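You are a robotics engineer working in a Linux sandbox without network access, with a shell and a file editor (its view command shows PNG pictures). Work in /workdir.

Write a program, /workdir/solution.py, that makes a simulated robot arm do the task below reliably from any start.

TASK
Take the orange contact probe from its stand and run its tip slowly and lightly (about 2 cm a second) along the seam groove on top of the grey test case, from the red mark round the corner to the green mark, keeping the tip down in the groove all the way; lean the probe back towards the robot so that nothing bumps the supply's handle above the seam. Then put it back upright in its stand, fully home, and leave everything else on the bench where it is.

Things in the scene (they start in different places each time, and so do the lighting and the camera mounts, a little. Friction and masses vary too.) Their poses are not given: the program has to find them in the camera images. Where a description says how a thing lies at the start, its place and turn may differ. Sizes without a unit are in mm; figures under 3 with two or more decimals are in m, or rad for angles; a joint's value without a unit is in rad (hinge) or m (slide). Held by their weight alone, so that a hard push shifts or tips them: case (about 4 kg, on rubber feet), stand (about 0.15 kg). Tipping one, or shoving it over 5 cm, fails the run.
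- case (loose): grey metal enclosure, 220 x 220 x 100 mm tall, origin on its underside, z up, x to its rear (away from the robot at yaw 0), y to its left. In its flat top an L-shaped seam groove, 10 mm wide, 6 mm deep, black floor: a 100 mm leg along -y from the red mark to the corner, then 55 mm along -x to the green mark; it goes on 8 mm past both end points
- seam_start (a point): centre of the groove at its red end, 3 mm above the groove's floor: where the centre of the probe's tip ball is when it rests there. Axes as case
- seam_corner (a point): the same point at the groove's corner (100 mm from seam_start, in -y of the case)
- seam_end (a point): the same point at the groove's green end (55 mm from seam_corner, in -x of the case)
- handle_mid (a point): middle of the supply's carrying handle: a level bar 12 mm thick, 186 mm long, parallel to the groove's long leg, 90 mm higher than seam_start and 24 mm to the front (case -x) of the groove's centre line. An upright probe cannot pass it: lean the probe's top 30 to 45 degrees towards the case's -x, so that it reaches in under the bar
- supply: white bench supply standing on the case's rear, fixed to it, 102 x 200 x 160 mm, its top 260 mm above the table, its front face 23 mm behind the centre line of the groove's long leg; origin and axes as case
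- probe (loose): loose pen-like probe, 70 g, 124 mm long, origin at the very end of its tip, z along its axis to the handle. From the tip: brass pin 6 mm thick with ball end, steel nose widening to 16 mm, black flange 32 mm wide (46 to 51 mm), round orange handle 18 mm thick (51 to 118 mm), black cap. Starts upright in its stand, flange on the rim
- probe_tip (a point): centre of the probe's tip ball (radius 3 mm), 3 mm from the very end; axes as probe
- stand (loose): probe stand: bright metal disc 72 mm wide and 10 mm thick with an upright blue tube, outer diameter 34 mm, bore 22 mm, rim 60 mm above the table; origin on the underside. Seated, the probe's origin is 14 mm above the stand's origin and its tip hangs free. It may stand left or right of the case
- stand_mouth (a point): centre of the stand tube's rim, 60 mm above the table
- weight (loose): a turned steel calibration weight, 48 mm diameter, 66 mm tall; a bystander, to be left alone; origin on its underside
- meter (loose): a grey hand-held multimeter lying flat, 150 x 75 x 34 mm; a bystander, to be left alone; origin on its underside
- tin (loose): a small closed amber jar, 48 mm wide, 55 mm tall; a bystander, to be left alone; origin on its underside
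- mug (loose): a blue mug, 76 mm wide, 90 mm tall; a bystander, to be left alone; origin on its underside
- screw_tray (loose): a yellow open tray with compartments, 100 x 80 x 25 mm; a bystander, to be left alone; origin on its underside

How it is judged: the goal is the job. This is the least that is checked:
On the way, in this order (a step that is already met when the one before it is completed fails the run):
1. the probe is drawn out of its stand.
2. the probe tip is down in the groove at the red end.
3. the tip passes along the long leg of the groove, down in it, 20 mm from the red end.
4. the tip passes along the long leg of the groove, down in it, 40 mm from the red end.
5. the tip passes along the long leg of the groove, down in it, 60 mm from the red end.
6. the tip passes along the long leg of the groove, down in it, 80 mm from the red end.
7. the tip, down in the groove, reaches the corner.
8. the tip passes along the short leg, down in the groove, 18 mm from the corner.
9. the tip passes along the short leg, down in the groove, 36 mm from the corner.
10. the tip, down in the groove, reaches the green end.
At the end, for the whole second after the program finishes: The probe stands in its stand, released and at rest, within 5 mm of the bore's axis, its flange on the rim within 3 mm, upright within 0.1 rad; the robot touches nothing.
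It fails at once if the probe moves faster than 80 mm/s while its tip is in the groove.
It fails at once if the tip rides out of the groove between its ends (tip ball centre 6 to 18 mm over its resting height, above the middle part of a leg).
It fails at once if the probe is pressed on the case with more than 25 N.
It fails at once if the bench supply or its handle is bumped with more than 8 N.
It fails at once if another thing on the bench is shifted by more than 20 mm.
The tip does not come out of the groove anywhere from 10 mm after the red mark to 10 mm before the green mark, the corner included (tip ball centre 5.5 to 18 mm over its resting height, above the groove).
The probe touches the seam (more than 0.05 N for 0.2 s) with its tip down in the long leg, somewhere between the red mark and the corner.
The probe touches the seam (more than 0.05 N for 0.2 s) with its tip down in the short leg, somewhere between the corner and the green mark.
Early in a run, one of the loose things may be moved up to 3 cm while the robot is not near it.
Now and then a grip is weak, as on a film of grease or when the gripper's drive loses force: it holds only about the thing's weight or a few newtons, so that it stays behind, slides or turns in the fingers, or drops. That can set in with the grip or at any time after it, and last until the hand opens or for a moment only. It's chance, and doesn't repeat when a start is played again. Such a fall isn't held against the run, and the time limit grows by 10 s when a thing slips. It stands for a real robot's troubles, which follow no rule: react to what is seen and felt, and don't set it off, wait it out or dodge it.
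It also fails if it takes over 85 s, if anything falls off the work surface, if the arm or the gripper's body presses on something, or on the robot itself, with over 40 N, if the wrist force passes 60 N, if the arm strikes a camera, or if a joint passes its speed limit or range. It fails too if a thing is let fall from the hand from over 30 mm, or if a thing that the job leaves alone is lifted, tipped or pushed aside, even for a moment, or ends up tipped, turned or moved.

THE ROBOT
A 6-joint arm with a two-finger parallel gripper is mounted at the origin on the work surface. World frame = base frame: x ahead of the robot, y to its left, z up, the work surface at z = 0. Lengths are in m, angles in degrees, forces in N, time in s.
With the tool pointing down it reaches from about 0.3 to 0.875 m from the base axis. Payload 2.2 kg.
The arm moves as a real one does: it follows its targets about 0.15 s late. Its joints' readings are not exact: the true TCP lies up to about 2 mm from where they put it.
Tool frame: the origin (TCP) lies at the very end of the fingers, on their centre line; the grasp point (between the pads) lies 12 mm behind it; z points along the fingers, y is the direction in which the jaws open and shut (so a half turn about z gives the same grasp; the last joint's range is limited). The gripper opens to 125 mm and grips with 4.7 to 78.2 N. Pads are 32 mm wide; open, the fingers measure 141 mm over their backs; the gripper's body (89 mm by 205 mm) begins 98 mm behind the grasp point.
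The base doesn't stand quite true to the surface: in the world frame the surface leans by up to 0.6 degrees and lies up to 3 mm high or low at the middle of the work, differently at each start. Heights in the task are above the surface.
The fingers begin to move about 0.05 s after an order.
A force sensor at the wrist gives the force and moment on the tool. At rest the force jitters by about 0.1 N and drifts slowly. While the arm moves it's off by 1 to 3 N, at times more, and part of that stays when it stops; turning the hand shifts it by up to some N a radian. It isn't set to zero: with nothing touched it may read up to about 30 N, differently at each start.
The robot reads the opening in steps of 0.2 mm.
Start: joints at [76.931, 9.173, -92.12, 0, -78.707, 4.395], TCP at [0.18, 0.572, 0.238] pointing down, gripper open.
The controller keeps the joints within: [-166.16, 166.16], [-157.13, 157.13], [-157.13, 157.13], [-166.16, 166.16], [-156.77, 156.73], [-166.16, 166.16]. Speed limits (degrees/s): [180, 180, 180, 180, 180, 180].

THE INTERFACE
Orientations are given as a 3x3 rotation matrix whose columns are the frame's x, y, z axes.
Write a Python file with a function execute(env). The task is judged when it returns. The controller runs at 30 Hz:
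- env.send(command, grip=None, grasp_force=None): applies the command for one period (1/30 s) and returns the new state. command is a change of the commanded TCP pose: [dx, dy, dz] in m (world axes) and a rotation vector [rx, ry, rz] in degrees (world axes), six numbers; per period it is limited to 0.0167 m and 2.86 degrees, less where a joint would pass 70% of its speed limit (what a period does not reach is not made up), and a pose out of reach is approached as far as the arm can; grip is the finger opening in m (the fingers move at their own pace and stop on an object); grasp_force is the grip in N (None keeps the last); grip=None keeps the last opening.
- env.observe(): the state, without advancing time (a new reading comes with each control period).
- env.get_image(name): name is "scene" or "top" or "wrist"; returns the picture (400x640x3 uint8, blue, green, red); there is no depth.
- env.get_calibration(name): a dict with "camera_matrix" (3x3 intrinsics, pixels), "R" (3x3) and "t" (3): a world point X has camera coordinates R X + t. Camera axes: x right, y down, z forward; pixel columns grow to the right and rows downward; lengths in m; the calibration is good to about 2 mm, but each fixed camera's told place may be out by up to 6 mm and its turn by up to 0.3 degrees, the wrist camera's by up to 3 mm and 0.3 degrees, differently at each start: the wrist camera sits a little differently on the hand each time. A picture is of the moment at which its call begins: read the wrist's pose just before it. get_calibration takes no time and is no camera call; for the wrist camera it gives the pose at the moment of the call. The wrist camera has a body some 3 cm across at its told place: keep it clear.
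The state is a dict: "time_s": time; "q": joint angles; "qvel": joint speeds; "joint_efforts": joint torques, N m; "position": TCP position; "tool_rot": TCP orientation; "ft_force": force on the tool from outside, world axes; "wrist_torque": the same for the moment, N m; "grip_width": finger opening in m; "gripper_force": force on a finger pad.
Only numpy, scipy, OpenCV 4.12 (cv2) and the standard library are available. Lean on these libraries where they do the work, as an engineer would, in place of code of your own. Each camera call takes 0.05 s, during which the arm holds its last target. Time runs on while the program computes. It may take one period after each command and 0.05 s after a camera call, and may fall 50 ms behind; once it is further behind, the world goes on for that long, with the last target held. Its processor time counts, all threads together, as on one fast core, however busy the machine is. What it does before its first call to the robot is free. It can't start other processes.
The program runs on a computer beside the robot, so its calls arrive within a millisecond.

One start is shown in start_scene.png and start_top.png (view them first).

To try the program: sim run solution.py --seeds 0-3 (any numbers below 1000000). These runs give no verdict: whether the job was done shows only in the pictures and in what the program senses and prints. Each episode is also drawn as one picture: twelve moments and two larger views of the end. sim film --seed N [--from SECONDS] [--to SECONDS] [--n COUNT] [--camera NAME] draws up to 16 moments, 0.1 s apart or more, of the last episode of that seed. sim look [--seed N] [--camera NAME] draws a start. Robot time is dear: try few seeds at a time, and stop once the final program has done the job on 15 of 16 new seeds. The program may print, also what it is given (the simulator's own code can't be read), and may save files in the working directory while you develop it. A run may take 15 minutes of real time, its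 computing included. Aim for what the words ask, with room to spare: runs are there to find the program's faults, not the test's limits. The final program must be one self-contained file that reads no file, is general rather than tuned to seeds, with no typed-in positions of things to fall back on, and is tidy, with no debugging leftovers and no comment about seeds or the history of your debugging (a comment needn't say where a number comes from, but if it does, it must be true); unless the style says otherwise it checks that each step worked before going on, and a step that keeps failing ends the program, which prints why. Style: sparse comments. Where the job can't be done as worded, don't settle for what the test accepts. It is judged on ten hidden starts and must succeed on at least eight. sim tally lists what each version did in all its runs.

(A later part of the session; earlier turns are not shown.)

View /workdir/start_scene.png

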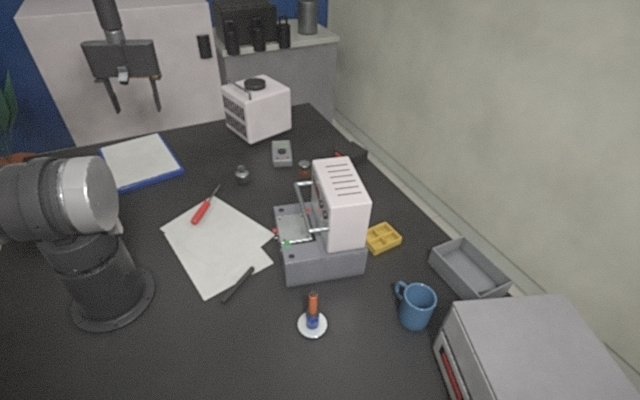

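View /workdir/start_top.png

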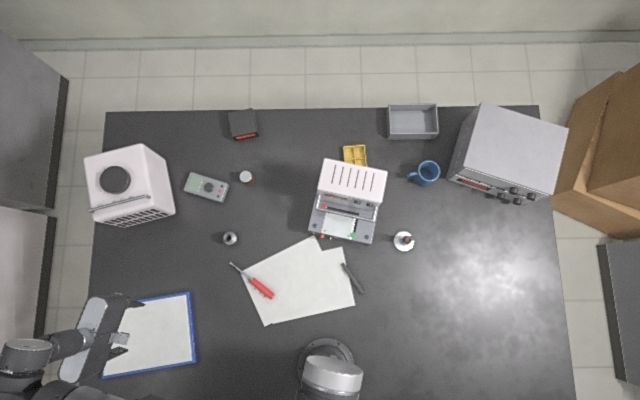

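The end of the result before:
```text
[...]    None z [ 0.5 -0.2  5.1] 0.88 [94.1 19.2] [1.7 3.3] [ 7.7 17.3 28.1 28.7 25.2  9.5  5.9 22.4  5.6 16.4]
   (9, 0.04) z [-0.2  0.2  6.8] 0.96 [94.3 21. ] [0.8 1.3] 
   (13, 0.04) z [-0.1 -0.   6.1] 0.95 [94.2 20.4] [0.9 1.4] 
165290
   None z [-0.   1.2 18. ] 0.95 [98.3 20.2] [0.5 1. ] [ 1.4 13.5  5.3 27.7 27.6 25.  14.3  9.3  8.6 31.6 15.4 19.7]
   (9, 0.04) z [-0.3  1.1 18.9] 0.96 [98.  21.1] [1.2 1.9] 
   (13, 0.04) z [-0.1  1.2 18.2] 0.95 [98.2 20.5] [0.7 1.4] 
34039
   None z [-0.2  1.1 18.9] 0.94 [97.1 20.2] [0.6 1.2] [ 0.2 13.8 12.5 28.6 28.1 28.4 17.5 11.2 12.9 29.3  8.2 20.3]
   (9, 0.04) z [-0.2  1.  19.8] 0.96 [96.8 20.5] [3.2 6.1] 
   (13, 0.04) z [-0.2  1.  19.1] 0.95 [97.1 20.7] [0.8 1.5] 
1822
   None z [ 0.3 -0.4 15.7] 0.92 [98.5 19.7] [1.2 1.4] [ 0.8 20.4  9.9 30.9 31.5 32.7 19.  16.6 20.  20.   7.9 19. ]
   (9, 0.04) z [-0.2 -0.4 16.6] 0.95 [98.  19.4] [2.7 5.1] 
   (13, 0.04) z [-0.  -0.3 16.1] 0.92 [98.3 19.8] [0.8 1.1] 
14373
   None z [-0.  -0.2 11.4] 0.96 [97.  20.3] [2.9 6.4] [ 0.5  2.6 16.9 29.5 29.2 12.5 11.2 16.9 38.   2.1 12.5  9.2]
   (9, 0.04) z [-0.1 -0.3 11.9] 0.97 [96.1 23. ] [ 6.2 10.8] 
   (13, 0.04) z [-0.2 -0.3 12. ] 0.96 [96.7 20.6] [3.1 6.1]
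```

```bash
cd /workdir; cat > src.py <<'E'
"""Traces the case's seam with the contact probe, then puts the probe back in its stand."""
from collections import deque

import cv2
import numpy as np
from scipy import ndimage
from scipy.optimize import least_squares, minimize
from scipy.spatial.transform import Rotation

DT = 1 / 30
UP = np.array([0.0, 0.0, 1.0])

# Case frame: origin at the groove's corner, level with the case's top.
CASE_TOP = 0.100
LONG_LEG, SHORT_LEG = 0.100, 0.055
RED_MARK, GREEN_MARK = (0.0, 0.119, 0.0), (-0.074, 0.0, 0.0)
CASE_SPOTS = [  # colour, place, window radius
    ("red", RED_MARK, 0.016), ("green", GREEN_MARK, 0.016),
    ("dark", (-0.016, 0.015, 0), 0.0055), ("dark", (-0.016, 0.098, 0), 0.0055), ("dark", (-0.080, 0.098, 0), 0.0055),
    ("dark", (-0.070, 0.135, 0), 0.012), ("dark", (-0.070, -0.045, 0), 0.012)]
CASE_BOXES = np.array([[[-0.091, -0.065, -0.1], [0.129, 0.155, 0.0]],  # case
                       [[0.023, -0.055, 0.0], [0.125, 0.145, 0.16]],  # supply
                       [[-0.03, -0.05, 0.081], [0.023, 0.14, 0.093]]])  # its handle
CARRY_LANE = -0.19
SEAM_VIEW, SEAM_VIEW_LEAN = (-0.155, 0.05, 0.105), 20.0

DISC_RADIUS, DISC_TOP = 0.036, 0.010
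SEATED_TIP = 0.017
HOVER, CARRY = 0.065, 0.115  # lifts of the probe from its seat

# Probe: distances along its axis from the centre of the tip ball.
PROBE_PARTS = [(0.043, 0.048, 0.016, 0), (0.048, 0.115, 0.009, 255), (0.115, 0.121, 0.0073, 0)]  # from, to, radius, ink
BRASS_MIDDLE, FLANGE_MIDDLE, HANDLE_MIDDLE = 0.002, 0.0455, 0.0815
LYING_HEIGHT, LYING_SLOPE = 0.0125, 6.0  # of the handle's middle, resting on flange and handle end

# Held at an angle to the fingers, the tip stays in the wrist camera's sight and the hand has to lean less.
HOLD = np.array([0.5, 96.0, 20.0])
PROBE_LEAN, PICK_LEAN = 35.0, 37.0
REAR_BIAS = 0.001  # a leaning pin needs room at the long leg's front edge
TRACE_SPEED, PRESS, YIELD = 0.02, 2.5, 0.0006  # m/s, N, m/s per N

GRIP_FORCE, FULL_FORCE, OPENING = 50.0, 78.0, 0.04
TURN_RATE = 75.0
SAFE_HEIGHT = 0.31
LENS_OFFSET = np.array([0.075, 0.0145, 0.0])
JOINT_AXES = np.array([[0, 0, 1], [0, 1, 0], [0, -1, 0], [0, 0, 1], [0, -1, 0], [0, 0, 1]], float)
LINKS = np.array([[0, 0.0159, 0.3396], [0, 0, 0.4041], [0, 0, 0.5444], [0, -0.0618, 0], [0, 0, 0], [0, 0, 0.3934]])
JOINT_LIMITS = np.array([166.0, 157.0, 157.0, 166.0, 156.0, 166.0])
HAND_POINTS = np.array(
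    [[x, y, z] for x in (-0.016, 0.016) for y in (-0.03, 0.03) for z in np.linspace(-0.1, 0, 6)]  # fingers
    + [[x, y, z] for x in (-0.045, 0, 0.045) for y in np.linspace(-0.103, 0.103, 7) for z in (-0.11, -0.15, -0.2)]  # body
    + [[x, y, z] for x in (-0.055, 0.055) for y in (-0.055, 0.055) for z in (-0.27, -0.35, -0.43)]  # wrist
    + [[0.095, y, z] for y in (-0.005, 0.035) for z in (-0.19, -0.225)])  # camera


class Setback(Exception):
    """A step went wrong and can be tried again."""


class Failure(Exception):
    """The job cannot go on."""


def rot(axis, degrees):
    return Rotation.from_euler(axis, degrees, degrees=True).as_matrix()


def norm(v):
    return float(np.linalg.norm(v))


def azimuth(v):
    return np.degrees(np.arctan2(v[1], v[0]))


def wrap(degrees):
    return (degrees + 180) % 360 - 180


def grid(xs, ys, z=0.0):
    x, y = np.meshgrid(xs, ys, indexing="ij")
    return np.stack([x, y, np.full_like(x, z)], -1)


def peak(score):
    return np.unravel_index(score.argmax(), score.shape)


# ---------------------------------------------------------------- vision

class View:
    """A picture with its calibration."""

    def __init__(self, calibration, image):
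        self.K, self.R, self.t = (np.array(calibration[k], float) for k in ("camera_matrix", "R", "t"))
        self.image = image
        self.layers = {}

    @property
    def eye(self):
        return -self.R.T @ self.t

    def layer(self, name):
        if name not in self.layers:
            b, g, r = cv2.split(cv2.GaussianBlur(self.image.astype(np.float32), (0, 0), 0.6))
            total = b + g + r + 45
            self.layers[name] = {
                "grey": lambda: total / 810,
                "dark": lambda: 1 - total / 810,
                "orange": lambda: np.minimum(r - 1.5 * g + 0.5 * b, 2.5 * (g - b)) / total * 8,
                "handle": lambda: half_level(r - g - 0.5 * (g - b).clip(0), total),
                "brass": lambda: (np.minimum(r, g) - b + 30) / 255,
                "blue": lambda: (b - np.maximum(g, r)) / total * 8,
                "green": lambda: (g - np.maximum(r, b)) / total * 8,
                "red": lambda: (r - g - 2 * abs(g - b)) / total * 3,
            }[name]().clip(0, 1)
        return self.layers[name]

    def project(self, points):
        p = (points @ self.R.T + self.t) @ self.K.T
        return p[..., :2] / p[..., 2:]

    def on_plane(self, pixels, z):
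        ray = np.insert(np.asarray(pixels, float), 2, 1, axis=-1) @ np.linalg.inv(self.K).T @ self.R
        return self.eye + ray * (z - self.eye[2]) / ray[..., 2:]

    def sample(self, layer, points):
        picture = self.layer(layer) if isinstance(layer, str) else layer
        return cv2.remap(picture, self.project(points).astype(np.float32), None, cv2.INTER_LINEAR)


def half_level(tint, brightness):
    """Soft mask of a tint, with its edge at half the nearby maximum."""
    top = cv2.dilate(cv2.blur(tint, (3, 3)), np.ones((13, 13)))
    coloured = cv2.dilate(cv2.blur(tint / brightness, (3, 3)), np.ones((5, 5))) > 0.04
    return (2.5 * tint / np.maximum(top, 6) - 0.75).clip(0, 1) * coloured


def spot_stand(views):
    """Rough place of the stand: orange above blue on a bright disc."""
    xs, ys = np.arange(0.25, 0.9, 0.004), np.arange(-0.6, 0.6, 0.004)
    radius = np.hypot(*np.mgrid[-13:14, -13:14]) * 0.004
    inner, outer = abs(radius - 0.028) < 0.005, abs(radius - 0.046) < 0.005

    def column(view, colour, heights):
        layer = cv2.blur(cv2.dilate(view.layer(colour), np.ones((3, 3))), (3, 3))
        return np.mean([view.sample(layer, grid(xs, ys, z)) for z in heights], 0)

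    score = 0
    for view in views:
        orange, blue = column(view, "orange", (0.08, 0.095, 0.11, 0.125)), column(view, "blue", (0.015, 0.03))
        grey = np.log(view.sample("grey", grid(xs, ys, DISC_TOP)) + 0.02)
        disc = cv2.filter2D(grey, -1, inner / inner.sum() - outer / outer.sum())
        score = score + orange + np.sqrt(orange * blue) + 0.5 * disc.clip(0, 1) * (orange > 0.1)
    i, j = peak(score)
    return np.array([xs[i], ys[j], 0.0]) if score[i, j] > 1.0 else None


def spot_case(view):
    """Rough corner and yaw of the case, from the green mark and the supply's white top."""
    xs, ys = np.arange(0.25, 0.85, 0.002), np.arange(-0.45, 0.45, 0.002)
    green = view.sample("green", grid(xs, ys, CASE_TOP))
    score = cv2.GaussianBlur(green, (0, 0), 2.5) - cv2.GaussianBlur(green, (0, 0), 10)
    lid = np.pad(np.ones((51, 100), np.float32), 5)
    around = grid(np.arange(0.07, 0.225, 0.002), np.arange(-0.08, 0.17, 0.002), 0.16)
    for _ in range(4):
        i, j = peak(score)
        mark = np.array([xs[i], ys[j], CASE_TOP])
        match, yaw = max(
            (cv2.matchTemplate(view.sample("grey", around @ rot("z", a).T + mark), lid, cv2.TM_CCOEFF_NORMED).max(), a)
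            for a in np.arange(-40, 41, 2.0))
        if match > 0.55:
            return mark - rot("z", yaw) @ GREEN_MARK, yaw
        score[max(i - 15, 0):i + 15, max(j - 15, 0):j + 15] = 0
    return None


def find_disc(view, guess):
    """Pixel of the centre of the stand's disc within 5 cm of a guess, or None."""
    span = np.arange(-0.09, 0.09, 0.001)
    plane = grid(span, span, DISC_TOP) + guess * [1, 1, 0]
    gx, gy = np.gradient(cv2.GaussianBlur(np.log(view.sample("grey", plane) + 0.02), (0, 0), 1))
    size = np.hypot(gx, gy) + 0.03
    dx, dy = np.mgrid[-39:40, -39:40]
    radius = np.hypot(dx, dy) + 1e-6
    ring = abs(radius - DISC_RADIUS * 1000) < 1.5
    score = -sum(cv2.filter2D(g / size, -1, ring * d / radius / ring.sum()) for g, d in ((gx, dx), (gy, dy)))
    centre = plane[40:-40, 40:-40][peak(score[40:-40, 40:-40])]

    angles = np.linspace(0, 2 * np.pi, 90, endpoint=False)
    rays = np.c_[np.cos(angles), np.sin(angles), 0 * angles]
    radii = DISC_RADIUS + np.linspace(-0.004, 0.004, 41)
    profile = view.sample("grey", centre + rays[:, None] * radii[:, None])
    fall = -np.gradient(cv2.GaussianBlur(profile, (0, 0), 2.5, sigmaY=0.1), axis=1)
    edge = 1000 * (rays * radii[fall.argmax(1), None])[fall.max(1) >= 0.25 * np.percentile(fall.max(1), 75), :2]
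    fit = least_squares(lambda c: np.linalg.norm(edge - c[:2], axis=1) - c[2],
                        [0, 0, DISC_RADIUS * 1000], loss="cauchy", f_scale=0.4)
    if (abs(fit.fun) < 0.8).sum() < 30 or abs(fit.x[2] / 1000 - DISC_RADIUS) > 0.0025:
        return None
    return view.project(centre + [*fit.x[:2] / 1000, 0])


def match_marks(view, corner, yaw):
    """Corner and yaw of the case from its two marks, searched widely round a rough pose."""
    span = np.arange(-0.06, 0.06, 0.002)
    corners = grid(span, span) + corner
    red, green = (cv2.GaussianBlur(view.layer(colour), (0, 0), 4) for colour in ("red", "green"))
    best, found = 0.02, None
    for a in yaw + np.arange(-16, 16.1, 1.0):
        turn = rot("z", a)
        score = view.sample(red, corners + turn @ RED_MARK) * view.sample(green, corners + turn @ GREEN_MARK)
        if score.max() > best:
            best, found = score.max(), (corners[peak(score)], a)
    return found


def find_spots(view, corner, yaw, spots=CASE_SPOTS):
    """Marks and screw heads seen near where the pose puts them, as (case point, pixel)."""
    found, turn = [], rot("z", yaw)
    for colour, point, size in spots:
        span = np.linspace(-size, size, 33)
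        window = grid(span, span) @ turn.T
        radius = np.linalg.norm(window, axis=-1) / size
        centre = expected = corner + turn @ point
        for _ in range(5):
            patch = view.sample(colour, window + centre)
            low, high = np.percentile(patch[radius < 1], (30, 97))
            weight = ((patch - low) / (high - low + 1e-6) - 0.3).clip(0, 0.4) * (radius < 1) / 0.4
            centre = centre + (window * weight[..., None]).sum((0, 1)) / (weight.sum() + 1e-6)
        isolated = weight[(radius > 0.9) & (radius < 1)].mean() < 0.06
        if high - low > 0.06 and isolated and norm(centre - expected) < 0.006:
            found.append((point, view.project(centre)))
    return found


def fit_case(view, corner, yaw):
    """Corner and yaw that best explain the spots, and how many of them agree."""
    agreeing = 0
    for _ in range(2):
        spots = find_spots(view, corner, yaw)
        if len(spots) < 3:
            break
        points, pixels = map(np.array, zip(*spots))
        fit = least_squares(lambda x: (view.project(x[:3] / 1000 + points @ rot("z", x[3]).T) - pixels).ravel(),
                            [*corner * 1000, yaw], loss="soft_l1", f_scale=0.4)
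        corner, yaw = fit.x[:3] / 1000, fit.x[3]
        agreeing = (np.hypot(*fit.fun.reshape(-1, 2).T) < 1.5).sum()
    return corner, yaw, agreeing


def draw_handle(view, tip, axis, box):
    """The orange handle as it should appear inside box (left, top, right, bottom)."""
    canvas = np.zeros((box[3] - box[1], box[2] - box[0]), np.uint8)
    side = np.cross(axis, view.eye - tip)
    side /= norm(side)
    angles = np.linspace(0, 2 * np.pi, 20, endpoint=False)
    circle = np.outer(np.cos(angles), side) + np.outer(np.sin(angles), np.cross(axis, side))
    level = (view.eye - tip) @ axis
    for start, end, radius, ink in sorted(PROBE_PARTS, key=lambda part: -max(part[0] - level, level - part[1])):
        rims = np.vstack([tip + axis * s + circle * (radius - 0.0004) for s in (start, end)])
        outline = cv2.convexHull(((view.project(rims) - box[:2]) * 16).clip(-3e4, 3e4).astype(np.int32))
        cv2.fillConvexPoly(canvas, outline, ink, cv2.LINE_AA, 4)
    return canvas.astype(np.float32) / 255


def fit_probe(views, place, starts, prior, spread, strip=None):
    """Fits the parameters (mm, degrees) that place() turns into the probe's tip and axis.

    Also returns the share of the drawn handle that is orange in the pictures.
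    With strip, a tip and an axis, only a narrow band along that line counts.
    """
    def handle_ends(view, tip, axis):
        return view.project(tip + np.outer([0.045, 0.12], axis))

    starts, spread, targets = np.array(starts, float), np.array(spread, float), []
    for view in views:
        ends = np.vstack([handle_ends(view, *place(x)) for x in starts])
        box = np.r_[(ends.min(0) - 30).clip(0, [632, 392]), (ends.max(0) + 30).clip(8, [640, 400])].astype(int)
        seen = view.layer("handle")[box[1]:box[3], box[0]:box[2]]
        weight = 1.0
        if strip:
            a, b = handle_ends(view, *strip) - box[:2]
            rows, columns = np.indices(seen.shape)
            weight = abs(columns - a[0] - (rows - a[1]) * (b[0] - a[0]) / (b[1] - a[1])) < 5
        targets.append((view, box, seen, weight))

    def compare(x):
        pairs = [(draw_handle(view, *place(x), box) * weight, seen) for view, box, seen, weight in targets]
        return sum((drawn * seen).sum() for drawn, seen in pairs), sum(drawn.sum() for drawn, _ in pairs)

    def cost(x):
        overlap, area = compare(x)
        return area - 2 * overlap + 2 * np.sum(((x - prior) / spread) ** 2)

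    x = min(starts, key=cost)
    simplex = np.vstack([x, x + np.diag(np.minimum(spread, 3.0))])
    x = minimize(cost, x, method="Nelder-Mead", options=dict(initial_simplex=simplex, xatol=0.1, fatol=0.5, maxfev=250)).x
    overlap, area = compare(x)
    return x, overlap / (area + 1)


def find_brass(view, expected, reach):
    """Pixel of the brass pin within reach pixels of a world point, or None."""
    centre, half = view.project(expected), reach + 3
    patch = cv2.GaussianBlur(cv2.getRectSubPix(view.layer("brass"), (2 * half + 1,) * 2, tuple(centre)), (0, 0), 1)
    patch -= np.median(patch)
    offsets = np.stack(np.meshgrid(*[np.arange(-half, half + 1)] * 2), -1)
    summits = patch == cv2.dilate(patch, np.ones((5, 5)))
    scores = patch * summits * (np.linalg.norm(offsets, axis=-1) <= reach)
    best = peak(scores)
    if scores[best] < 0.016:
        return None
    weight = (patch - 0.4 * patch[best]).clip(0) * (np.linalg.norm(offsets - offsets[best], axis=-1) < 6)
    return centre + (offsets * weight[..., None]).sum((0, 1)) / weight.sum()


def lying_probe(x):
    """Tip and axis from the handle's middle (mm) and the azimuth and elevation in which the tip points."""
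    forward = rot("z", x[3]) @ rot("y", -x[4])[:, 0]
    return x[:3] / 1000 + forward * HANDLE_MIDDLE, -forward


def orange_bars(view, ground):
    """Orange patches shaped like the lying handle, as (misfit, middle, azimuth)."""
    mask = (view.layer("handle") > 0.5) & (view.layer("orange") > 0.25)
    _, labels, stats, centres = cv2.connectedComponentsWithStats(mask.astype(np.uint8))
    bars = []
    for label in np.flatnonzero(stats[1:, cv2.CC_STAT_AREA] > 25) + 1:
        points = view.on_plane(np.argwhere(labels == label)[:, ::-1], ground(view, centres[label]) + LYING_HEIGHT)
        middle = points.mean(0)
        variances, axes = np.linalg.eigh(np.cov(points[:, :2].T))
        width, length = np.sqrt(12 * variances.clip(0))
        if 0.04 < length < 0.095 and 0.008 < width < 0.035 and 0.2 < norm(middle[:2]) < 0.87 and middle[0] > 0:
            bars.append((abs(length - 0.067) + 2 * abs(width - 0.019), middle, azimuth(axes[:, 1])))
    return bars


def nose_evidence(view, tip, axis):
    """How much the picture differs, where pin and nose should be, from the ground on both sides."""
    along = tip + np.linspace(0, 0.036, 13)[:, None, None] * axis
    strip = view.sample(view.image, along + np.outer([-0.014, 0, 0.014], np.cross(axis, UP))).astype(float)
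    return np.minimum(*(abs(strip[:, 1] - strip[:, k]).sum(1) for k in (0, 2))).mean()


# ---------------------------------------------------------------- the arm
# A pose is (x, y, z, yaw, lean). A hold says how the probe sits in the fingers:
# (offset across the pads in mm, grasp point to tip in mm, angle to the fingers).

def hand(yaw, lean):
    """Tool orientation: camera side towards azimuth yaw, wrist leant away from that side."""
    return rot("z", yaw) @ rot("y", -lean) @ np.diag([1.0, -1.0, -1.0])


def shifted(pose, shift):
    return pose + np.r_[shift, 0, 0]


def at_height(pose, z):
    return np.r_[pose[:2], z, pose[3:]]


def held_probe(hold):
    """Tip and axis in the tool frame."""
    across, _, along = rot("y", hold[2]).T
    return (across * hold[0] + along * hold[1]) / 1000 - [0, 0, 0.012], -along


def hold_of(pose, tip, axis):
    tool = hand(*pose[3:])
    angle = np.degrees(np.arctan2(*-(axis @ tool)[[0, 2]]))
    across, _, along = ((tip - pose[:3]) @ tool + [0, 0, 0.012]) @ rot("y", angle) * 1000
    return np.array([across, along, angle])


def tip_at(point, hold, yaw, lean):
    return np.r_[point - hand(yaw, lean) @ held_probe(hold)[0], yaw, lean]


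def hand_points(poses):
    return np.vstack([pose[:3] + HAND_POINTS @ hand(*pose[3:]).T for pose in poses])


def kinematics(q):
    """TCP position, tool orientation and Jacobian."""
    frame, point, axes, origins = np.eye(3), np.zeros(3), [], []
    for axis, turn, link in zip(JOINT_AXES, Rotation.from_rotvec(JOINT_AXES * q[:, None]).as_matrix(), LINKS):
        axes.append(frame @ axis)
        origins.append(point)
        frame = frame @ turn
        point = point + frame @ link
    return point, frame * [-1, -1, 1], np.c_[np.cross(axes, point - origins), axes].T


def interpolate(poses, metres, degrees):
    points = [poses[0]]
    for goal in poses[1:]:
        change = goal - points[-1]
        count = int(max(norm(change[:3]) / metres, norm(change[3:]) / degrees))
        points.extend(np.linspace(points[-1], goal, count + 2)[1:])
    return np.array(points)


class Arm:
    def __init__(self, env):
        self.env = env
        self.state = env.observe()
        self.pose = np.r_[self.state["position"], azimuth(self.state["tool_rot"][:, 0]), 0.0]
        self.lens_shift = np.zeros(3)
        self.held_width = None
        self.forces = deque(maxlen=6)

    @property
    def holding(self):
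        return self.held_width is not None

    @property
    def weak(self):
        return self.holding and self.state["gripper_force"] < 0.5 * GRIP_FORCE

    def step(self, pose, grip=None, grasp_force=None):
        turn = Rotation.from_matrix(hand(*pose[3:]) @ hand(*self.pose[3:]).T).as_rotvec(degrees=True)
        self.state = self.env.send(np.r_[pose[:3] - self.pose[:3], turn], grip=grip,
                                   grasp_force=FULL_FORCE if self.weak else grasp_force)
        self.pose = np.array(pose, float)
        self.forces.append(self.state["ft_force"])
        if self.holding and self.state["grip_width"] < 0.65 * self.held_width:
            self.held_width = None
            raise Setback("the probe left the fingers")

    def force(self, periods=6):
        return np.mean(list(self.forces)[-periods:], 0)

    def wait(self, seconds, **gripper):
        for _ in range(round(seconds / DT)):
            self.step(self.pose, **gripper)

    def path(self, waypoints, speed):
        points = interpolate([self.pose, *waypoints], speed * DT, TURN_RATE * DT)
        window = np.hanning(15) / np.hanning(15).sum()
        return ndimage.convolve1d(np.pad(points, ((5, 6), (0, 0)), "edge"), window, axis=0, mode="nearest")

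    def move(self, *waypoints, speed=0.25):
        if any(norm(pose - self.pose) > 0.0002 for pose in waypoints):
            for pose in self.path(waypoints, speed):
                self.step(pose)

    def rise(self, height, speed):
        self.move(shifted(self.pose, UP * height), speed=speed)

    def settle(self):
        """Waits for rest, then takes up what is left between the target and the reading."""
        self.wait(0.3)
        for _ in range(4):
            shift = self.pose[:3] - self.state["position"]
            turn = Rotation.from_matrix(hand(*self.pose[3:]) @ self.state["tool_rot"].T).as_rotvec(degrees=True)
            if norm(shift) < 0.002 and norm(turn) < 0.4:
                return
            count = 4 + int(max(norm(shift) / 0.003, norm(turn)))
            for _ in range(count):
                self.env.send(np.r_[shift, turn] / count)
            self.wait(0.4)
        if norm(self.pose[:3] - self.state["position"]) > 0.004:
            raise Failure("the arm does not reach its target")

    def can_follow(self, waypoints):
        """Whether the joints stay in range and clear of singular postures on the way."""
        q = np.radians(self.state["q"])
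        for pose in interpolate([self.pose, *waypoints], 0.04, 12)[1:]:
            before, goal = q, hand(*pose[3:])
            for _ in range(2):
                point, tool, jacobian = kinematics(q)
                q = q + np.linalg.solve(jacobian, np.r_[pose[:3] - point, Rotation.from_matrix(goal @ tool.T).as_rotvec()])
            angles = abs(np.degrees(q))
            if (angles > JOINT_LIMITS - 5).any() or min(angles[[2, 4]]) < 15 or abs(q - before).max() > 0.4:
                return False
        return True

    def look(self, camera="wrist"):
        self.state = self.env.observe()
        view = View(self.env.get_calibration(camera), self.env.get_image(camera))
        view.tcp, view.tool = self.state["position"], self.state["tool_rot"]
        if camera == "wrist":
            view.t = view.t - view.R @ view.tool @ self.lens_shift
        return view

    def close(self, thickness):
        self.wait(0.3, grip=0.0, grasp_force=GRIP_FORCE)
        for _ in range(20):
            width = self.state["grip_width"]
            self.wait(0.1)
            if abs(width - self.state["grip_width"]) < 0.001:
                break
        if abs(self.state["grip_width"] - thickness) > 0.003:
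            raise Setback("the fingers did not close on the probe")
        self.held_width = thickness

    def open(self):
        self.held_width = None
        self.wait(0.3, grip=OPENING, grasp_force=GRIP_FORCE)
        for _ in range(45):
            if self.state["grip_width"] > OPENING - 0.004:
                return
            self.wait(DT)
        raise Failure("the fingers do not open")

    def lower(self, fast_to, lowest, press):
        """Descends until it presses with about the given force; False if it reaches the lowest height first."""
        zero = self.force()
        while self.pose[2] > lowest:
            extra_speed = np.clip(3 * (self.pose[2] - fast_to), 0, 0.04)
            self.step(shifted(self.pose, -UP * (0.0035 + extra_speed) * DT))
            if (self.force(2) - zero)[2] > press + 50 * extra_speed:
                self.wait(0.2)
                if (self.force(3) - zero)[2] > press:
                    return True
        self.wait(0.2)
        return (self.force(3) - zero)[2] > press


# ---------------------------------------------------------------- the job

class Job:
    def __init__(self, env):
        self.arm = Arm(env)
        self.corner = self.yaw = self.overview = None
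        self.seat = self.stand_yaw = self.disc_offset = self.probe_shift = None
        self.hold, self.hold_seen = HOLD.copy(), HOLD[1:]
        self.force_zero = None
        self.seam_found = self.traced = False

    def run(self):
        self.find_things()
        for _ in range(4):
            try:
                self.take_probe()
                self.land()
                self.trace()
            except Setback as setback:
                self.report(setback)
            self.put_back()
            if self.traced:
                return
        raise Failure("the seam could not be traced")

    def report(self, text):
        print(f"{self.arm.state['time_s']:.1f} s: {text}")

    # Geometry

    def on_case(self, x, y, z):
        return self.corner + rot("z", self.yaw) @ [x, y, z]

    def in_case(self, points):
        return (points - self.corner) @ rot("z", self.yaw)

    def clearance(self, poses):
        """Least distance from the hand to the case, the supply and its handle."""
        points = self.in_case(hand_points(poses))
        gaps = np.maximum(CASE_BOXES[:, None, 0] - points, points - CASE_BOXES[:, None, 1])
        return np.linalg.norm(gaps.clip(0), axis=-1).min()

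    def over_seat(self, lift, hold=HOLD, yaw=None):
        """Pose that holds the probe upright, lifted from its seat."""
        return tip_at(self.seat + UP * lift, hold, self.stand_yaw if yaw is None else yaw, -hold[2])

    def stand_yaws(self, hold):
        """Hand yaws at the stand, best first: leaning towards the robot and clear of the supply."""
        def merit(turn):
            room = self.clearance([self.over_seat(0, hold, azimuth(self.seat) + turn)])
            return min(room, 0.06) + abs(turn) * 2e-4 + 1e-3 * np.sign(turn * self.seat[1])
        return [azimuth(self.seat) + turn for turn in sorted((135, 120, 105, -105, -120, -135), key=merit, reverse=True)]

    def route(self, goal):
        """Waypoints to a pose at carrying height, passing in front of the case."""
        start = at_height(self.arm.pose, max(self.arm.pose[2], goal[2]))
        if norm(goal[:2] - start[:2]) < 0.06:
            return [start, goal]
        (x0, y0, _), (x1, y1, _) = self.in_case(np.array([start[:3], goal[:3]]))
        points = np.array([start[:3], self.on_case(min(x0, CARRY_LANE), y0 + 0.2 * (y1 - y0), 0),
                           self.on_case(min(x1, CARRY_LANE), y0 + 0.8 * (y1 - y0), 0), goal[:3]])[:, :2]
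        along = np.r_[0, np.cumsum(np.linalg.norm(np.diff(points, axis=0), axis=1))]
        return list(np.c_[points, start[2:] + np.outer(along / along[-1], (goal - start)[2:])])

    def leave_case(self):
        """Backs the hand out from under the supply's handle."""
        arm = self.arm
        x, y, z = self.in_case(arm.pose[:3])
        if x > -0.125 and -0.09 < y < 0.18 and 0 < z < 0.16:
            arm.move(shifted(arm.pose, -hand(*arm.pose[3:])[:, 2] * 0.015),
                     np.r_[self.on_case(-0.135, y, max(z + 0.04, 0.11)), arm.pose[3:]], speed=0.05)

    # Seeing

    def find_things(self):
        arm = self.arm
        for _ in range(3):
            views = [arm.look("top"), arm.look("scene")]
            stand, case = spot_stand(views), spot_case(views[0])
            if stand is not None and case is not None:
                break
        else:
            raise Failure("the stand or the case is not in sight")
        self.overview = views[0]
        self.corner, self.yaw = case
        self.seat = stand + UP * SEATED_TIP
        self.stand_yaw = self.stand_yaws(HOLD)[0]

        def lens_over_stand(yaw, height):
            return np.r_[(self.seat - hand(yaw, 0) @ LENS_OFFSET)[:2], height, yaw, 0]

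        # Two looks straight down, with the hand turned between them, also show how the camera sits on the hand.
        first_yaw = self.stand_yaw - 120 * np.sign(self.stand_yaw - azimuth(stand))
        arm.wait(DT, grip=OPENING)
        arm.move(at_height(arm.pose, SAFE_HEIGHT), lens_over_stand(first_yaw, SAFE_HEIGHT), speed=0.38)
        rows, sights = [], []
        for yaw in (first_yaw, self.stand_yaw):
            arm.move(lens_over_stand(yaw, 0.22))
            arm.settle()
            view, disc = self.sight_disc()
            self.seat[:2] = disc[:2]
            rows.append(np.c_[np.eye(2), -view.tool[:2, :2]])
            sights.append(disc[:2])
        place, lens_shift = np.linalg.solve(np.vstack(rows), np.ravel(sights)).reshape(2, 2)
        self.report(f'lens {lens_shift*1000}')  # DBG
        if norm(lens_shift) < 0.008:
            self.seat[:2], arm.lens_shift[:2] = place, lens_shift

        arm.move(self.over_seat(HOVER))
        arm.settle()
        view, disc = self.sight_disc()
        if norm((disc - self.seat)[:2]) > 0.006:
            self.seat[:2] = disc[:2]
        self.probe_shift = self.standing_probe(view, [0.5, 0.5, 6])
        if self.probe_shift is None:
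            raise Failure("the probe is not seen in its stand")
        self.seat[2] += self.probe_shift[2]
        self.disc_offset = self.seat - disc

    def sight_disc(self):
        for _ in range(3):
            view = self.arm.look()
            pixel = find_disc(view, self.seat)
            if pixel is not None:
                return view, view.on_plane(pixel, DISC_TOP)
        raise Failure("the stand's disc is not in sight")

    def update_stand(self, least_shift):
        view, disc = self.sight_disc()
        shift = (disc + self.disc_offset - self.seat) * [1, 1, 0]
        self.report(f'stand shift {shift*1000}')  # DBG
        if norm(shift) > least_shift:
            self.seat += shift
        return view

    def standing_probe(self, view, spread):
        """Shift of the probe from its seat, or None unless it is seen upright in the stand."""
        starts = [[x, y, 0] for x in (-4, 0, 4) for y in (-4, 0, 4)]
        shift, share = fit_probe([view], lambda x: (self.seat + x / 1000, UP), starts, 0, spread)
        self.report(f'seated {shift} {share:.2f}')  # DBG
        return shift / 1000 if share > 0.75 and norm(shift[:2]) < 9 else None

    def probe_in_stand(self):
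        self.arm.move(self.over_seat(HOVER))
        self.arm.settle()
        self.probe_shift = self.standing_probe(self.update_stand(0.002), [2, 2, 0.5])
        return self.probe_shift is not None

    def see_hold(self, view, starts, spread):
        # The pads mirror the handle, so only its two ends are trusted.
        def place(x, across=self.hold[0]):
            tip, axis = held_probe([across, *x])
            return view.tcp + view.tool @ tip, view.tool @ axis
        strip = place([96.0, max(self.hold[2], 20.0)])
        seen, share = fit_probe([view], place, starts, self.hold_seen, spread, strip)
        self.report(f'hold {len(starts)} {seen} {share:.2f} {self.arm.state["gripper_force"]:.1f}')  # DBG
        return seen, share

    def grip(self, hold):
        """Closes on the handle and notes how the probe looks in the fingers."""
        self.arm.close(0.018)
        self.hold, self.hold_seen = hold.copy(), hold[1:]
        self.hold_seen = self.see_hold(self.arm.look(), [self.hold_seen], [4, 4])[0]

    def has_slipped(self):
        """Whether the probe has moved in the fingers; if so, the hold is brought up to date."""
        view = self.arm.look()
        seen, share = self.see_hold(view, [self.hold_seen], [8, 8])
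        if share > 0.88 and (abs(seen - self.hold_seen) < [3.5, 4.5]).all():
            return False
        starts = [[length, angle] for length in range(60, 125, 6) for angle in range(-35, 100, 5)]
        self.hold_seen, share = self.see_hold(view, starts, [20, 30])
        if share < 0.6:
            raise Setback("the probe is not seen in the fingers")
        self.hold[1:] = self.hold_seen
        return True

    def check_hold(self):
        if self.has_slipped():
            raise Setback("the probe slipped in the fingers")

    def seam_view(self):
        return np.r_[self.on_case(*SEAM_VIEW), self.yaw, SEAM_VIEW_LEAN]

    def find_seam(self):
        for _ in range(4):
            view = self.arm.look()
            rough = match_marks(view, self.corner, self.yaw)
            if rough:
                corner, self.yaw, agreeing = fit_case(view, *rough)
                self.report(f'case {corner} {self.yaw:.2f} {agreeing}')  # DBG
                self.seam_found = agreeing >= 4 and norm((corner - self.corner)[:2]) < 0.015 and abs(corner[2] - CASE_TOP) < 0.018
                self.corner = corner
                if self.seam_found:
                    return
            self.corner[2] = CASE_TOP
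            self.arm.move(self.seam_view() if rough else shifted(self.arm.pose, rot("z", self.yaw) @ [-0.025, 0, 0.01]))
            self.arm.settle()
        raise Failure("the seam's marks are not in sight")

    def sight_tip(self, view, reach):
        """The tip's place, and its level offset from where the hold puts it (None if the brass is not seen)."""
        tip, axis = held_probe(self.hold)
        brass = view.tcp + view.tool @ (tip + axis * BRASS_MIDDLE)
        pixel = find_brass(view, brass, reach)
        miss = None if pixel is None else view.on_plane(pixel, brass[2]) - brass
        return view.tcp + view.tool @ tip + (0 if miss is None else miss), miss

    # Steps

    def take_probe(self):
        arm = self.arm
        arm.move(shifted(self.over_seat(0), self.probe_shift * [1, 1, 0]), speed=0.1)
        arm.wait(0.15)
        self.grip(HOLD)
        arm.rise(0.02, 0.05)
        self.check_hold()
        arm.move(self.over_seat(HOVER), speed=0.08)
        self.check_hold()

    def land(self):
        """Brings the tip down into the groove at the red end."""
        arm = self.arm
        carry = np.r_[self.on_case(CARRY_LANE, SEAM_VIEW[1], 0)[:2], self.over_seat(CARRY)[2], self.yaw, -HOLD[2]]
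        arm.move(*self.route(carry), self.seam_view())
        arm.settle()
        self.find_seam()
        self.check_hold()

        def over_start(back, height, miss=0):
            point = self.on_case(REAR_BIAS - back, LONG_LEG, height - 0.003) - miss
            return tip_at(point, self.hold, self.yaw, PROBE_LEAN - self.hold[2])

        arm.move(over_start(0.03, 0.035), over_start(0, 0.010), speed=0.09)
        arm.settle()
        view = arm.look()
        _, miss = self.sight_tip(view, 7)
        if miss is None or norm(miss) > 0.0045 or arm.weak:
            raise Setback("the probe is not held firmly enough to set it down")
        for point, pixel in find_spots(view, self.corner, self.yaw, CASE_SPOTS[:1]):
            self.report(f'red {self.in_case(self.corner+view.on_plane(pixel, self.corner[2]) - self.on_case(*point))*1000} miss {self.in_case(self.corner+miss)*1000}')  # DBG
            self.corner += view.on_plane(pixel, self.corner[2]) - self.on_case(*point)

        arm.move(over_start(0, 0.005, miss))
        arm.wait(0.3)
        self.force_zero = arm.force()
        floor = over_start(0, 0)[2]
        touched = arm.lower(floor + 0.001, floor - 0.010, PRESS - 0.7)
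        _, pressed_miss = self.sight_tip(arm.look(), 7)
        self.report(f'touch {touched} {(arm.pose[2]-floor)*1000:.1f} {(arm.force(3)-self.force_zero)@rot("z",self.yaw)} {None if pressed_miss is None else self.in_case(self.corner+pressed_miss-miss)*1000} room {self.clearance([arm.pose])*1000:.1f} q {arm.state["q"].round()}')  # DBG
        if not touched or arm.weak or (pressed_miss is not None and norm(pressed_miss - miss) > 0.003):
            raise Setback("the probe gave way at touch-down")
        if arm.pose[2] > floor + 0.004:
            raise Setback("the tip did not go down into the groove")

    def slide(self, dx, dy):
        """Runs the tip along a leg, holding a light pressure and yielding to the groove's walls."""
        arm = self.arm
        start, travel = arm.pose, rot("z", self.yaw) @ [dx, dy, 0]
        across = np.cross(UP, travel) / norm(travel)
        end = shifted(start, travel)
        side = rise = 0.0
        log = []  # DBG
        for pose in [*[start] * 3, *arm.path([end], TRACE_SPEED), *[end] * 3]:
            force = arm.force(2) - self.force_zero
            log.append(np.r_[force@rot('z',self.yaw),side*1000,rise*1000])  # DBG
            if norm(force) > 15:
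                raise Setback("the tip jammed in the groove")
            push = force @ across
            side = np.clip(side + YIELD * DT * (push - np.clip(push, -0.5, 0.5)), -0.002, 0.002)
            # The bounds allow for the bench's slope, yet keep the tip down if the reading drifts or the grip gives.
            bound = 0.0008 + 0.012 * norm(pose[:3] - start[:3])
            if not arm.weak:
                rise = np.clip(rise + YIELD * DT * (force[2] - PRESS), -bound, bound)
            arm.step(shifted(pose, across * side + UP * rise))
        self.report(f'leg mean {np.mean(log,0).round(1)} min {np.min(log,0).round(1)} max {np.max(log,0).round(1)}')  # DBG

    def trace(self):
        self.slide(0, -LONG_LEG)
        remaining = SHORT_LEG + REAR_BIAS + 0.0005
        for _ in range(3):
            self.slide(-remaining, 0)
            if self.has_slipped():
                self.report("the probe moved in the fingers along the seam")
            tip, _ = self.sight_tip(self.arm.look(), 7)
            remaining = min(self.in_case(tip)[0] + SHORT_LEG, 0.012)
            self.report(f'short {self.in_case(tip)*1000}')  # DBG
            if remaining < 0.002:
                self.traced = True
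                return
        raise Setback("the tip did not reach the green end")

    def put_back(self):
        arm = self.arm
        for _ in range(6):
            try:
                self.leave_case()
                if not arm.holding:
                    self.recover()
                if arm.holding:
                    self.insert()
                    arm.open()
                    arm.rise(HOVER, 0.12)
                    if not self.probe_in_stand():
                        raise Setback("the probe is not in its stand")
                if norm(self.probe_shift[:2]) < 0.0045 or not self.traced:
                    return
                self.report("the probe is off the stand's centre")
                self.take_probe()
            except Setback as setback:
                self.report(setback)
        raise Failure("the probe could not be put back in its stand")

    def way_to_stand(self):
        for yaw in [self.stand_yaw, *self.stand_yaws(self.hold)]:
            above, home = self.over_seat(HOVER + 0.02, self.hold, yaw), self.over_seat(0, self.hold, yaw)
            height = max(self.over_seat(CARRY)[2], self.over_seat(CARRY, self.hold)[2])
            way = [*self.route(np.r_[above[:2], height, yaw, max(above[4], -HOLD[2])]), above]
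            if self.clearance([above, home]) > 0.008 and self.arm.can_follow([*way, home]):
                self.stand_yaw = yaw
                return way
        raise Failure("no way to the stand is within reach")

    def insert(self):
        arm = self.arm
        self.has_slipped()
        tip = arm.pose[:3] + hand(*arm.pose[3:]) @ held_probe(self.hold)[0] - self.seat
        if norm(tip[:2]) > 0.008 or tip[2] > 0.04:
            arm.move(*self.way_to_stand())
            for _ in range(4):
                arm.wait(0.2)
                if not self.has_slipped():
                    break
                arm.move(self.over_seat(HOVER + 0.02, self.hold), speed=0.1)
            arm.move(self.over_seat(HOVER, self.hold), speed=0.1)
            arm.settle()
            self.update_stand(0.003)
            self.has_slipped()
            arm.move(self.over_seat(HOVER, self.hold), speed=0.1)
        arm.wait(0.2)
        home = tip_at(self.seat, self.hold, *arm.pose[3:])[2]
        touched = \
        arm.lower(home + 0.003, home - 0.006, 2.0)
        self.report(f'home {touched} {(arm.pose[2]-home)*1000:.1f}')  # DBG
        if arm.pose[2] > home + 0.008:
            # A probe that has slid down in the fingers is home early.
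            self.has_slipped()
            if arm.pose[2] > tip_at(self.seat, self.hold, *arm.pose[3:])[2] + 0.008:
                arm.move(at_height(arm.pose, home + HOVER + 0.02), speed=0.06)
                raise Setback("the probe caught on the stand")

    # A dropped probe

    def recover(self):
        """Picks the probe up so that it can be stood upright, unless it is in its stand."""
        arm = self.arm
        arm.open()
        if norm((arm.pose[:3] - self.seat)[:2]) < 0.06:
            arm.move(at_height(arm.pose, max(arm.pose[2], self.over_seat(HOVER)[2])), speed=0.12)
            if self.probe_in_stand():
                return
        probe = self.search_bench()
        for _ in range(3):
            way = self.way_down(self.handle_grasp(probe, 0, PICK_LEAN))
            if way:
                self.pick(way, lambda: self.grip(hold_of(way[-1], *lying_probe(probe))))
                return
            probe = self.examine(*self.turn_on_bench(probe))
            if probe is None:
                break
        raise Setback("the probe does not lie so that it can be stood up")

    def ground(self, view, pixel):
        """Height of the surface seen at a pixel: the case's top or the bench."""
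        x, y, _ = self.in_case(view.on_plane(pixel, self.corner[2] + LYING_HEIGHT))
        (front, right, _), (_, left, _) = CASE_BOXES[0]
        return self.corner[2] if front < x < CASE_BOXES[1, 0, 0] and right < y < left else self.seat[2] - SEATED_TIP

    def near_yaw(self, place):
        return np.clip(self.arm.pose[3], azimuth(place) - 120, azimuth(place) + 120)

    def search_bench(self):
        arm = self.arm
        lost_at = arm.pose[:3]
        for aside in (0, 30, -30):
            place = rot("z", aside) @ lost_at
            arm.move(at_height(arm.pose, max(arm.pose[2], 0.25)), np.r_[place[:2], SAFE_HEIGHT, self.near_yaw(place), 0])
            arm.wait(0.2)
            bars = [bar for camera in ("wrist", "top", "scene") for bar in orange_bars(arm.look(camera), self.ground)]
            self.report(f'bars {[(round(float(b[0]),3),b[1],round(b[2])) for b in bars]}')  # DBG
            tried = []
            for misfit, middle, heading in sorted(bars, key=lambda bar: bar[0]):
                if len(tried) == 2 or misfit > 0.03:
                    break
                if any(norm(middle - other) < 0.04 for other in tried):
                    continue
                tried.append(middle)
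                if not self.seam_found and norm(middle[:2] - self.corner[:2]) < 0.3:
                    arm.move(at_height(self.seam_view(), arm.pose[2]), self.seam_view())
                    arm.settle()
                    self.find_seam()
                probe = self.examine(middle, heading)
                if probe is not None:
                    return probe
        raise Failure("the fallen probe is not in sight")

    def examine(self, middle, heading):
        """Parameters of the lying probe from two wrist pictures, or None."""
        arm = self.arm
        for _ in range(3):
            yaw, views = self.near_yaw(middle), []
            centre = middle - hand(yaw, 0) @ LENS_OFFSET
            side = rot("z", heading)[:, 1] * 0.035
            side *= np.sign(side @ (arm.pose[:3] - centre)) or 1
            for height in (0.17, 0.23, SAFE_HEIGHT):
                poses = [np.r_[(centre + shift)[:2], height, yaw, 0] for shift in (side, -side)]
                lifted = at_height(arm.pose, max(height, arm.pose[2]))
                if height > middle[2] + 0.1 and self.clearance(interpolate([lifted, *poses], 0.03, 20)) > 0.02:
                    break
            for way in ([lifted, poses[0]], poses[1:]):
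                arm.move(*way)
                arm.settle()
                views.append(arm.look())
            bars = [bar for view in views for bar in orange_bars(view, self.ground) if norm(bar[1] - middle) < 0.15]
            if not bars:
                return None
            _, middle, heading = min(bars, key=lambda bar: bar[0])
            fits = []
            for flip in (0, 180):
                guess = np.r_[middle * 1000, heading + flip, LYING_SLOPE]
                fits.append((sum(nose_evidence(view, *lying_probe(guess)) for view in views), guess))
            guess = max(fits, key=lambda fit: fit[0])[1]
            probe, share = fit_probe(views, lying_probe, [guess], guess, [10, 10, 3, 10, 3])
            self.report(f'lying {guess} {[round(f[0]) for f in fits]} {probe} {share:.2f}')  # DBG
            if share > 0.85:
                return probe
        return None

    @staticmethod
    def handle_grasp(probe, flip, lean):
        middle = probe[:3] / 1000
        yaw = azimuth(middle) + wrap(probe[3] + flip - azimuth(middle))
        low_corner = 0.016 * np.sin(np.radians(abs(lean)))
        return np.r_[middle + rot("z", yaw)[:, 0] * lean * 2e-4 + UP * (low_corner - LYING_HEIGHT + 0.002), yaw, lean]

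    @staticmethod
    def flange_grasp(probe, turn, lean):
        """Pinches the flange's faces just above the handle, which takes no room beside the probe."""
        tip, axis = lying_probe(probe)
        flange = tip + axis * FLANGE_MIDDLE
        yaw = azimuth(flange) + wrap(probe[3] + turn - azimuth(flange))
        return np.r_[flange - hand(yaw, lean) @ [0.003, 0, 0.0095], yaw, lean]

    def way_down(self, grasp):
        """Waypoints down to a grasp, or None if the hand cannot go there."""
        back = -hand(*grasp[3:])[:, 2]
        way = [shifted(grasp, back * 0.14), shifted(grasp, back * 0.015 + UP * 0.02), grasp]
        way.insert(0, np.r_[way[0][:2], max(way[0][2], self.arm.pose[2]), grasp[3], 0])
        poses = interpolate([self.arm.pose, *way], 0.02, 15)
        points = hand_points(poses)
        at_stand = (np.linalg.norm((points - self.seat)[:, :2], axis=1) < 0.03) & (points[:, 2] < 0.075)
        return way if self.clearance(poses) > 0.002 and not at_stand.any() and self.arm.can_follow(way) else None

    def pick(self, way, close):
        arm = self.arm
        arm.move(*way[:-1])
        arm.settle()
        arm.move(shifted(way[-1], UP * 0.015), speed=0.05)
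        arm.wait(0.3)
        floor = way[-1][2]
        try:
            if arm.lower(floor + 0.002, floor - 0.006, 2.0):
                arm.rise(0.0015, 0.05)
            self.report(f'pick {way[-1]} {(arm.pose[2]-floor)*1000:.1f}')  # DBG
            if arm.pose[2] > floor + 0.009:
                raise Setback("something is in the fingers' way")
            close()
        except Setback:
            arm.open()
            arm.move(way[2], way[1], speed=0.15)
            raise
        arm.move(way[2], way[1], speed=0.12)

    def turn_on_bench(self, probe):
        """Moves the probe to a clear spot and turns it so that a leaning hand can pick it up."""
        arm = self.arm
        grasps = [(self.handle_grasp(probe, flip, 0), 0.018) for flip in (0, 180)]
        grasps.sort(key=lambda grasp: abs(grasp[0][3] - azimuth(probe)))
        grasps += [(self.flange_grasp(probe, turn, lean), 0.005) for lean in (0, 15, 30) for turn in (90, -90)]
        grasps += [(self.handle_grasp(probe, flip, lean), 0.018) for lean in (20, -20) for flip in (0, 180)]
        for grasp, thickness in grasps:
            way = self.way_down(grasp)
            if way:
                break
        else:
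            raise Failure("the fallen probe lies out of the hand's reach")
        self.pick(way, lambda: arm.close(thickness))

        middle = probe[:3] / 1000
        lean = grasp[4] if thickness > 0.01 else 0
        for spot, turn in self.clear_spots(middle, probe[3]):
            down = np.r_[spot + rot("z", turn) @ (grasp[:3] - middle), grasp[3] + turn, lean]
            way = [at_height(down, arm.pose[2]), shifted(down, UP * 0.02)]
            if arm.can_follow(way):
                arm.move(*way)
                arm.wait(0.3)
                arm.lower(down[2] + 0.004, down[2] - 0.008, 1.5)
                arm.open()
                arm.rise(0.06, 0.15)
                return spot, probe[3] + turn
        arm.held_width = None
        raise Failure("there is no room to turn the probe round")

    def clear_spots(self, near, heading):
        """Places in front of the case, emptiest and nearest first, with the turn that lays the probe crosswise there."""
        edges = np.hypot(*np.gradient(self.overview.layer("grey")))
        patch = grid(*[np.linspace(-0.08, 0.08, 25)] * 2)
        options = []
        for radius in (0.32, 0.36, 0.40, 0.44):
            for bearing in azimuth(near) + np.arange(-50, 51, 10):
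                spot = rot("z", bearing) @ [radius, 0, self.seat[2] - SEATED_TIP + LYING_HEIGHT]
                if self.in_case(spot)[0] > -0.22 or norm((spot - self.seat)[:2]) < 0.15:
                    continue
                cost = 20 * self.overview.sample(edges, patch + spot).mean() + norm(spot - near)
                for crosswise in (bearing + 90, bearing - 90):
                    turn = wrap(crosswise - heading)
                    options.append((cost + abs(turn) / 600, spot, turn))
        return [option[1:] for option in sorted(options, key=lambda option: option[0])]


def execute(env):
    job = Job(env)
    try:
        job.run()
        job.report("done: the seam is traced and the probe is back in its stand")
    except Failure as failure:
        job.report(f"stopped: {failure}")
E
cat > mk.sh <<'E'
grep -v -e '# DBG' -e '^ *touched = \\$' src.py > solution.py; cat src.py harness.py > dev.py
E
sh mk.sh; sh mkdrop.sh 4.4 0.5 drop; python3 -m pyflakes solution.py 2>/dev/null; python3 -c "
from solution import *; import pickle,glob
print(held_probe(HOLD))
for f in sorted(glob.glob('d/run*')):
    L,S=pickle.load(open(f,'rb')); V=[View(*s[1:3]) for s in S[:2]]; print(spot_stand(V),spot_case(V[0]))
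"; sim run drop.py --seeds 2
```

```text
(array([0.03330378, 0.        , 0.07803948]), array([-0.34202014, -0.        , -0.93969262]))
[ 0.554 -0.316  0.   ] (array([0.55287577, 0.07115003, 0.1       ]), np.float64(-10.0))
[0.486 0.384 0.   ] (array([0.58127984, 0.04029881, 0.1       ]), np.float64(8.0))
[ 0.434 -0.384  0.   ] (array([0.65127984, 0.07770119, 0.1       ]), np.float64(-8.0))
[0.438 0.444 0.   ] (array([ 0.57580188, -0.15790222,  0.1       ]), np.float64(-14.0))
[ 0.482 -0.456  0.   ] (array([0.70180188, 0.07990222, 0.1       ]), np.float64(14.0))
[0.514 0.248 0.   ] (array([ 0.59559462, -0.12973511,  0.1       ]), np.float64(-6.0))
[0.574 0.388 0.   ] (array([ 0.59687577, -0.13515003,  0.1       ]), np.float64(10.0))
[ 0.554 -0.328  0.   ] (array([0.66438292, 0.01661453, 0.1       ]), np.float64(-12.0))
[0.63  0.296 0.   ] (array([0.58581974, 0.00283802, 0.1       ]), np.float64(-4.0))
[ 0.518 -0.208  0.   ] (array([ 0.65087577, -0.05484997,  0.1       ]), np.float64(-10.0))
[0.422 0.416 0.   ] (array([0.65127984, 0.05829881, 0.1       ]), np.float64(8.0))
[ 0.562 -0.42   0.   ] (array([ 0.66995492, -0.03341744,  0.1       ]), np.float64(2.0))
[ 0.514 -0.388  0.   ] (array([ 0.62638292, -0.12138547,  0.1       ]), np.float64(-12.0))
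[ 0.458 -0.276  0.   ] (array([ 0.67380188, -0.10390222,  0.1       ]), np.float64(-14.0))
[0.458 0.292 0.   ] (array([ 0.61180188, -0.12390222,  0.1       ]), np.float64(-14.0))
[ 0.43 -0.18  0.  ] (array([0.65959462, 0.05226489, 0.1       ]), np.float64(-6.0))
seed 2: ran (78.18 s, 0.18 s of it while the program computed)
  peaks (forces smoothed over 0.04 s; joint_speed as a share of its limit): {'wrist_N': 5.01, 'joint_speed': 0.64}
  printed:
    key 196244
    7.9 s: lens [ 2.3063 -3.4684]
    10.1 s: seated [ 0.0136 -0.5535  0.3004] 0.97
    11.8 s: hold 1 [96.8369 20.2621] 0.98 49.9
    12.7 s: hold 1 [96.9219 20.035 ] 0.98 49.9
    13.7 s: hold 1 [96.7078 19.9542] 0.98 49.9
    16.6 s: the probe left the fingers
    18.1 s: bars [(0.032, array([0.6349, 0.2515, 0.0128]), 166), (0.003, array([0.5421, 0.224 , 0.0128]), 70), (0.038, array([0.6307, 0.2768, 0.0128]), 75), (0.021, array([0.5438, 0.2412, 0.0128]), 73)]
    19.6 s: case [0.6711 0.0269 0.1047] -11.94 7
    22.0 s: lying [540.54   221.3139  12.8004 250.9002   6.    ] [11, 459] [540.9234 220.787   15.1171 251.4172   5.5441] 0.95
    29.1 s: pick [   0.5386    0.2138    0.0142 -108.5828   37.    ] -2.0
    29.5 s: hold 1 [80.288  61.3821] 1.00 50.2
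    31.2 s: hold 1 [80.1031 64.768 ] 1.00 50.0
    35.6 s: hold 1 [79.6985 60.635 ] 0.99 50.0
    36.6 s: stand shift [-3.4175  0.3341  0.    ]
    36.6 s: hold 1 [79.2052 61.1468] 0.99 50.0
    41.3 s: home True -3.5
    44.3 s: stand shift [ 0.5399 -0.815   0.    ]
    44.3 s: seated [-1.4766 -2.2792  0.2417] 0.96
    46.0 s: hold 1 [98.4926 20.2948] 0.98 49.6
    46.9 s: hold 1 [98.4926 20.2948] 0.98 49.6
    47.9 s: hold 1 [99.1963 20.1479] 0.98 49.6
    52.6 s: case [0.6712 0.0269 0.1047] -11.91 7
    52.6 s: hold 1 [99.6815 20.3615] 0.98 49.6
    54.9 s: red [-0.038   0.6916  0.    ] miss [ 2.4452 -1.015   0.    ]
    57.0 s: touch True -1.4 [-0.733  -0.1845  3.1905] [ 0.7679  0.1502 -0.    ] room 13.5 q [  21.    7. -105.  -10.  -56.   38.]
    62.7 s: leg mean [-0.3  0.5  2.5 -0.2  0.4] min [-1.4 -0.3  1.4 -0.2 -0.1] max [0.4 1.5 5.8 0.  1. ]
    66.1 s: leg mean [ 0.4 -0.   2.3  0.  -0.2] min [-0.3 -0.9  1.8 -0.  -0.4] max [1.1 0.6 2.8 0.  0. ]
    66.1 s: hold 1 [99.4102 20.6153] 0.99 49.6
    66.2 s: short [-54.1749   0.2191  -4.9498]
    67.7 s: hold 1 [99.2639 20.1212] 0.98 49.6
    70.7 s: hold 1 [98.877  20.1251] 0.98 49.6
    71.7 s: stand shift [-0.2943 -1.0785  0.    ]
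    71.7 s: hold 1 [99.0992 19.9708] 0.98 49.6
    74.8 s: home True 0.6
    76.8 s: stand shift [-0.1603 -1.198   0.    ]
    76.8 s: seated [-0.5463 -0.6246  0.2338] 0.96
    76.8 s: done: the seam is traced and the probe is back in its stand
seed 2 drawn, picture: /workdir/pics/film_31_2.png
1 run
```

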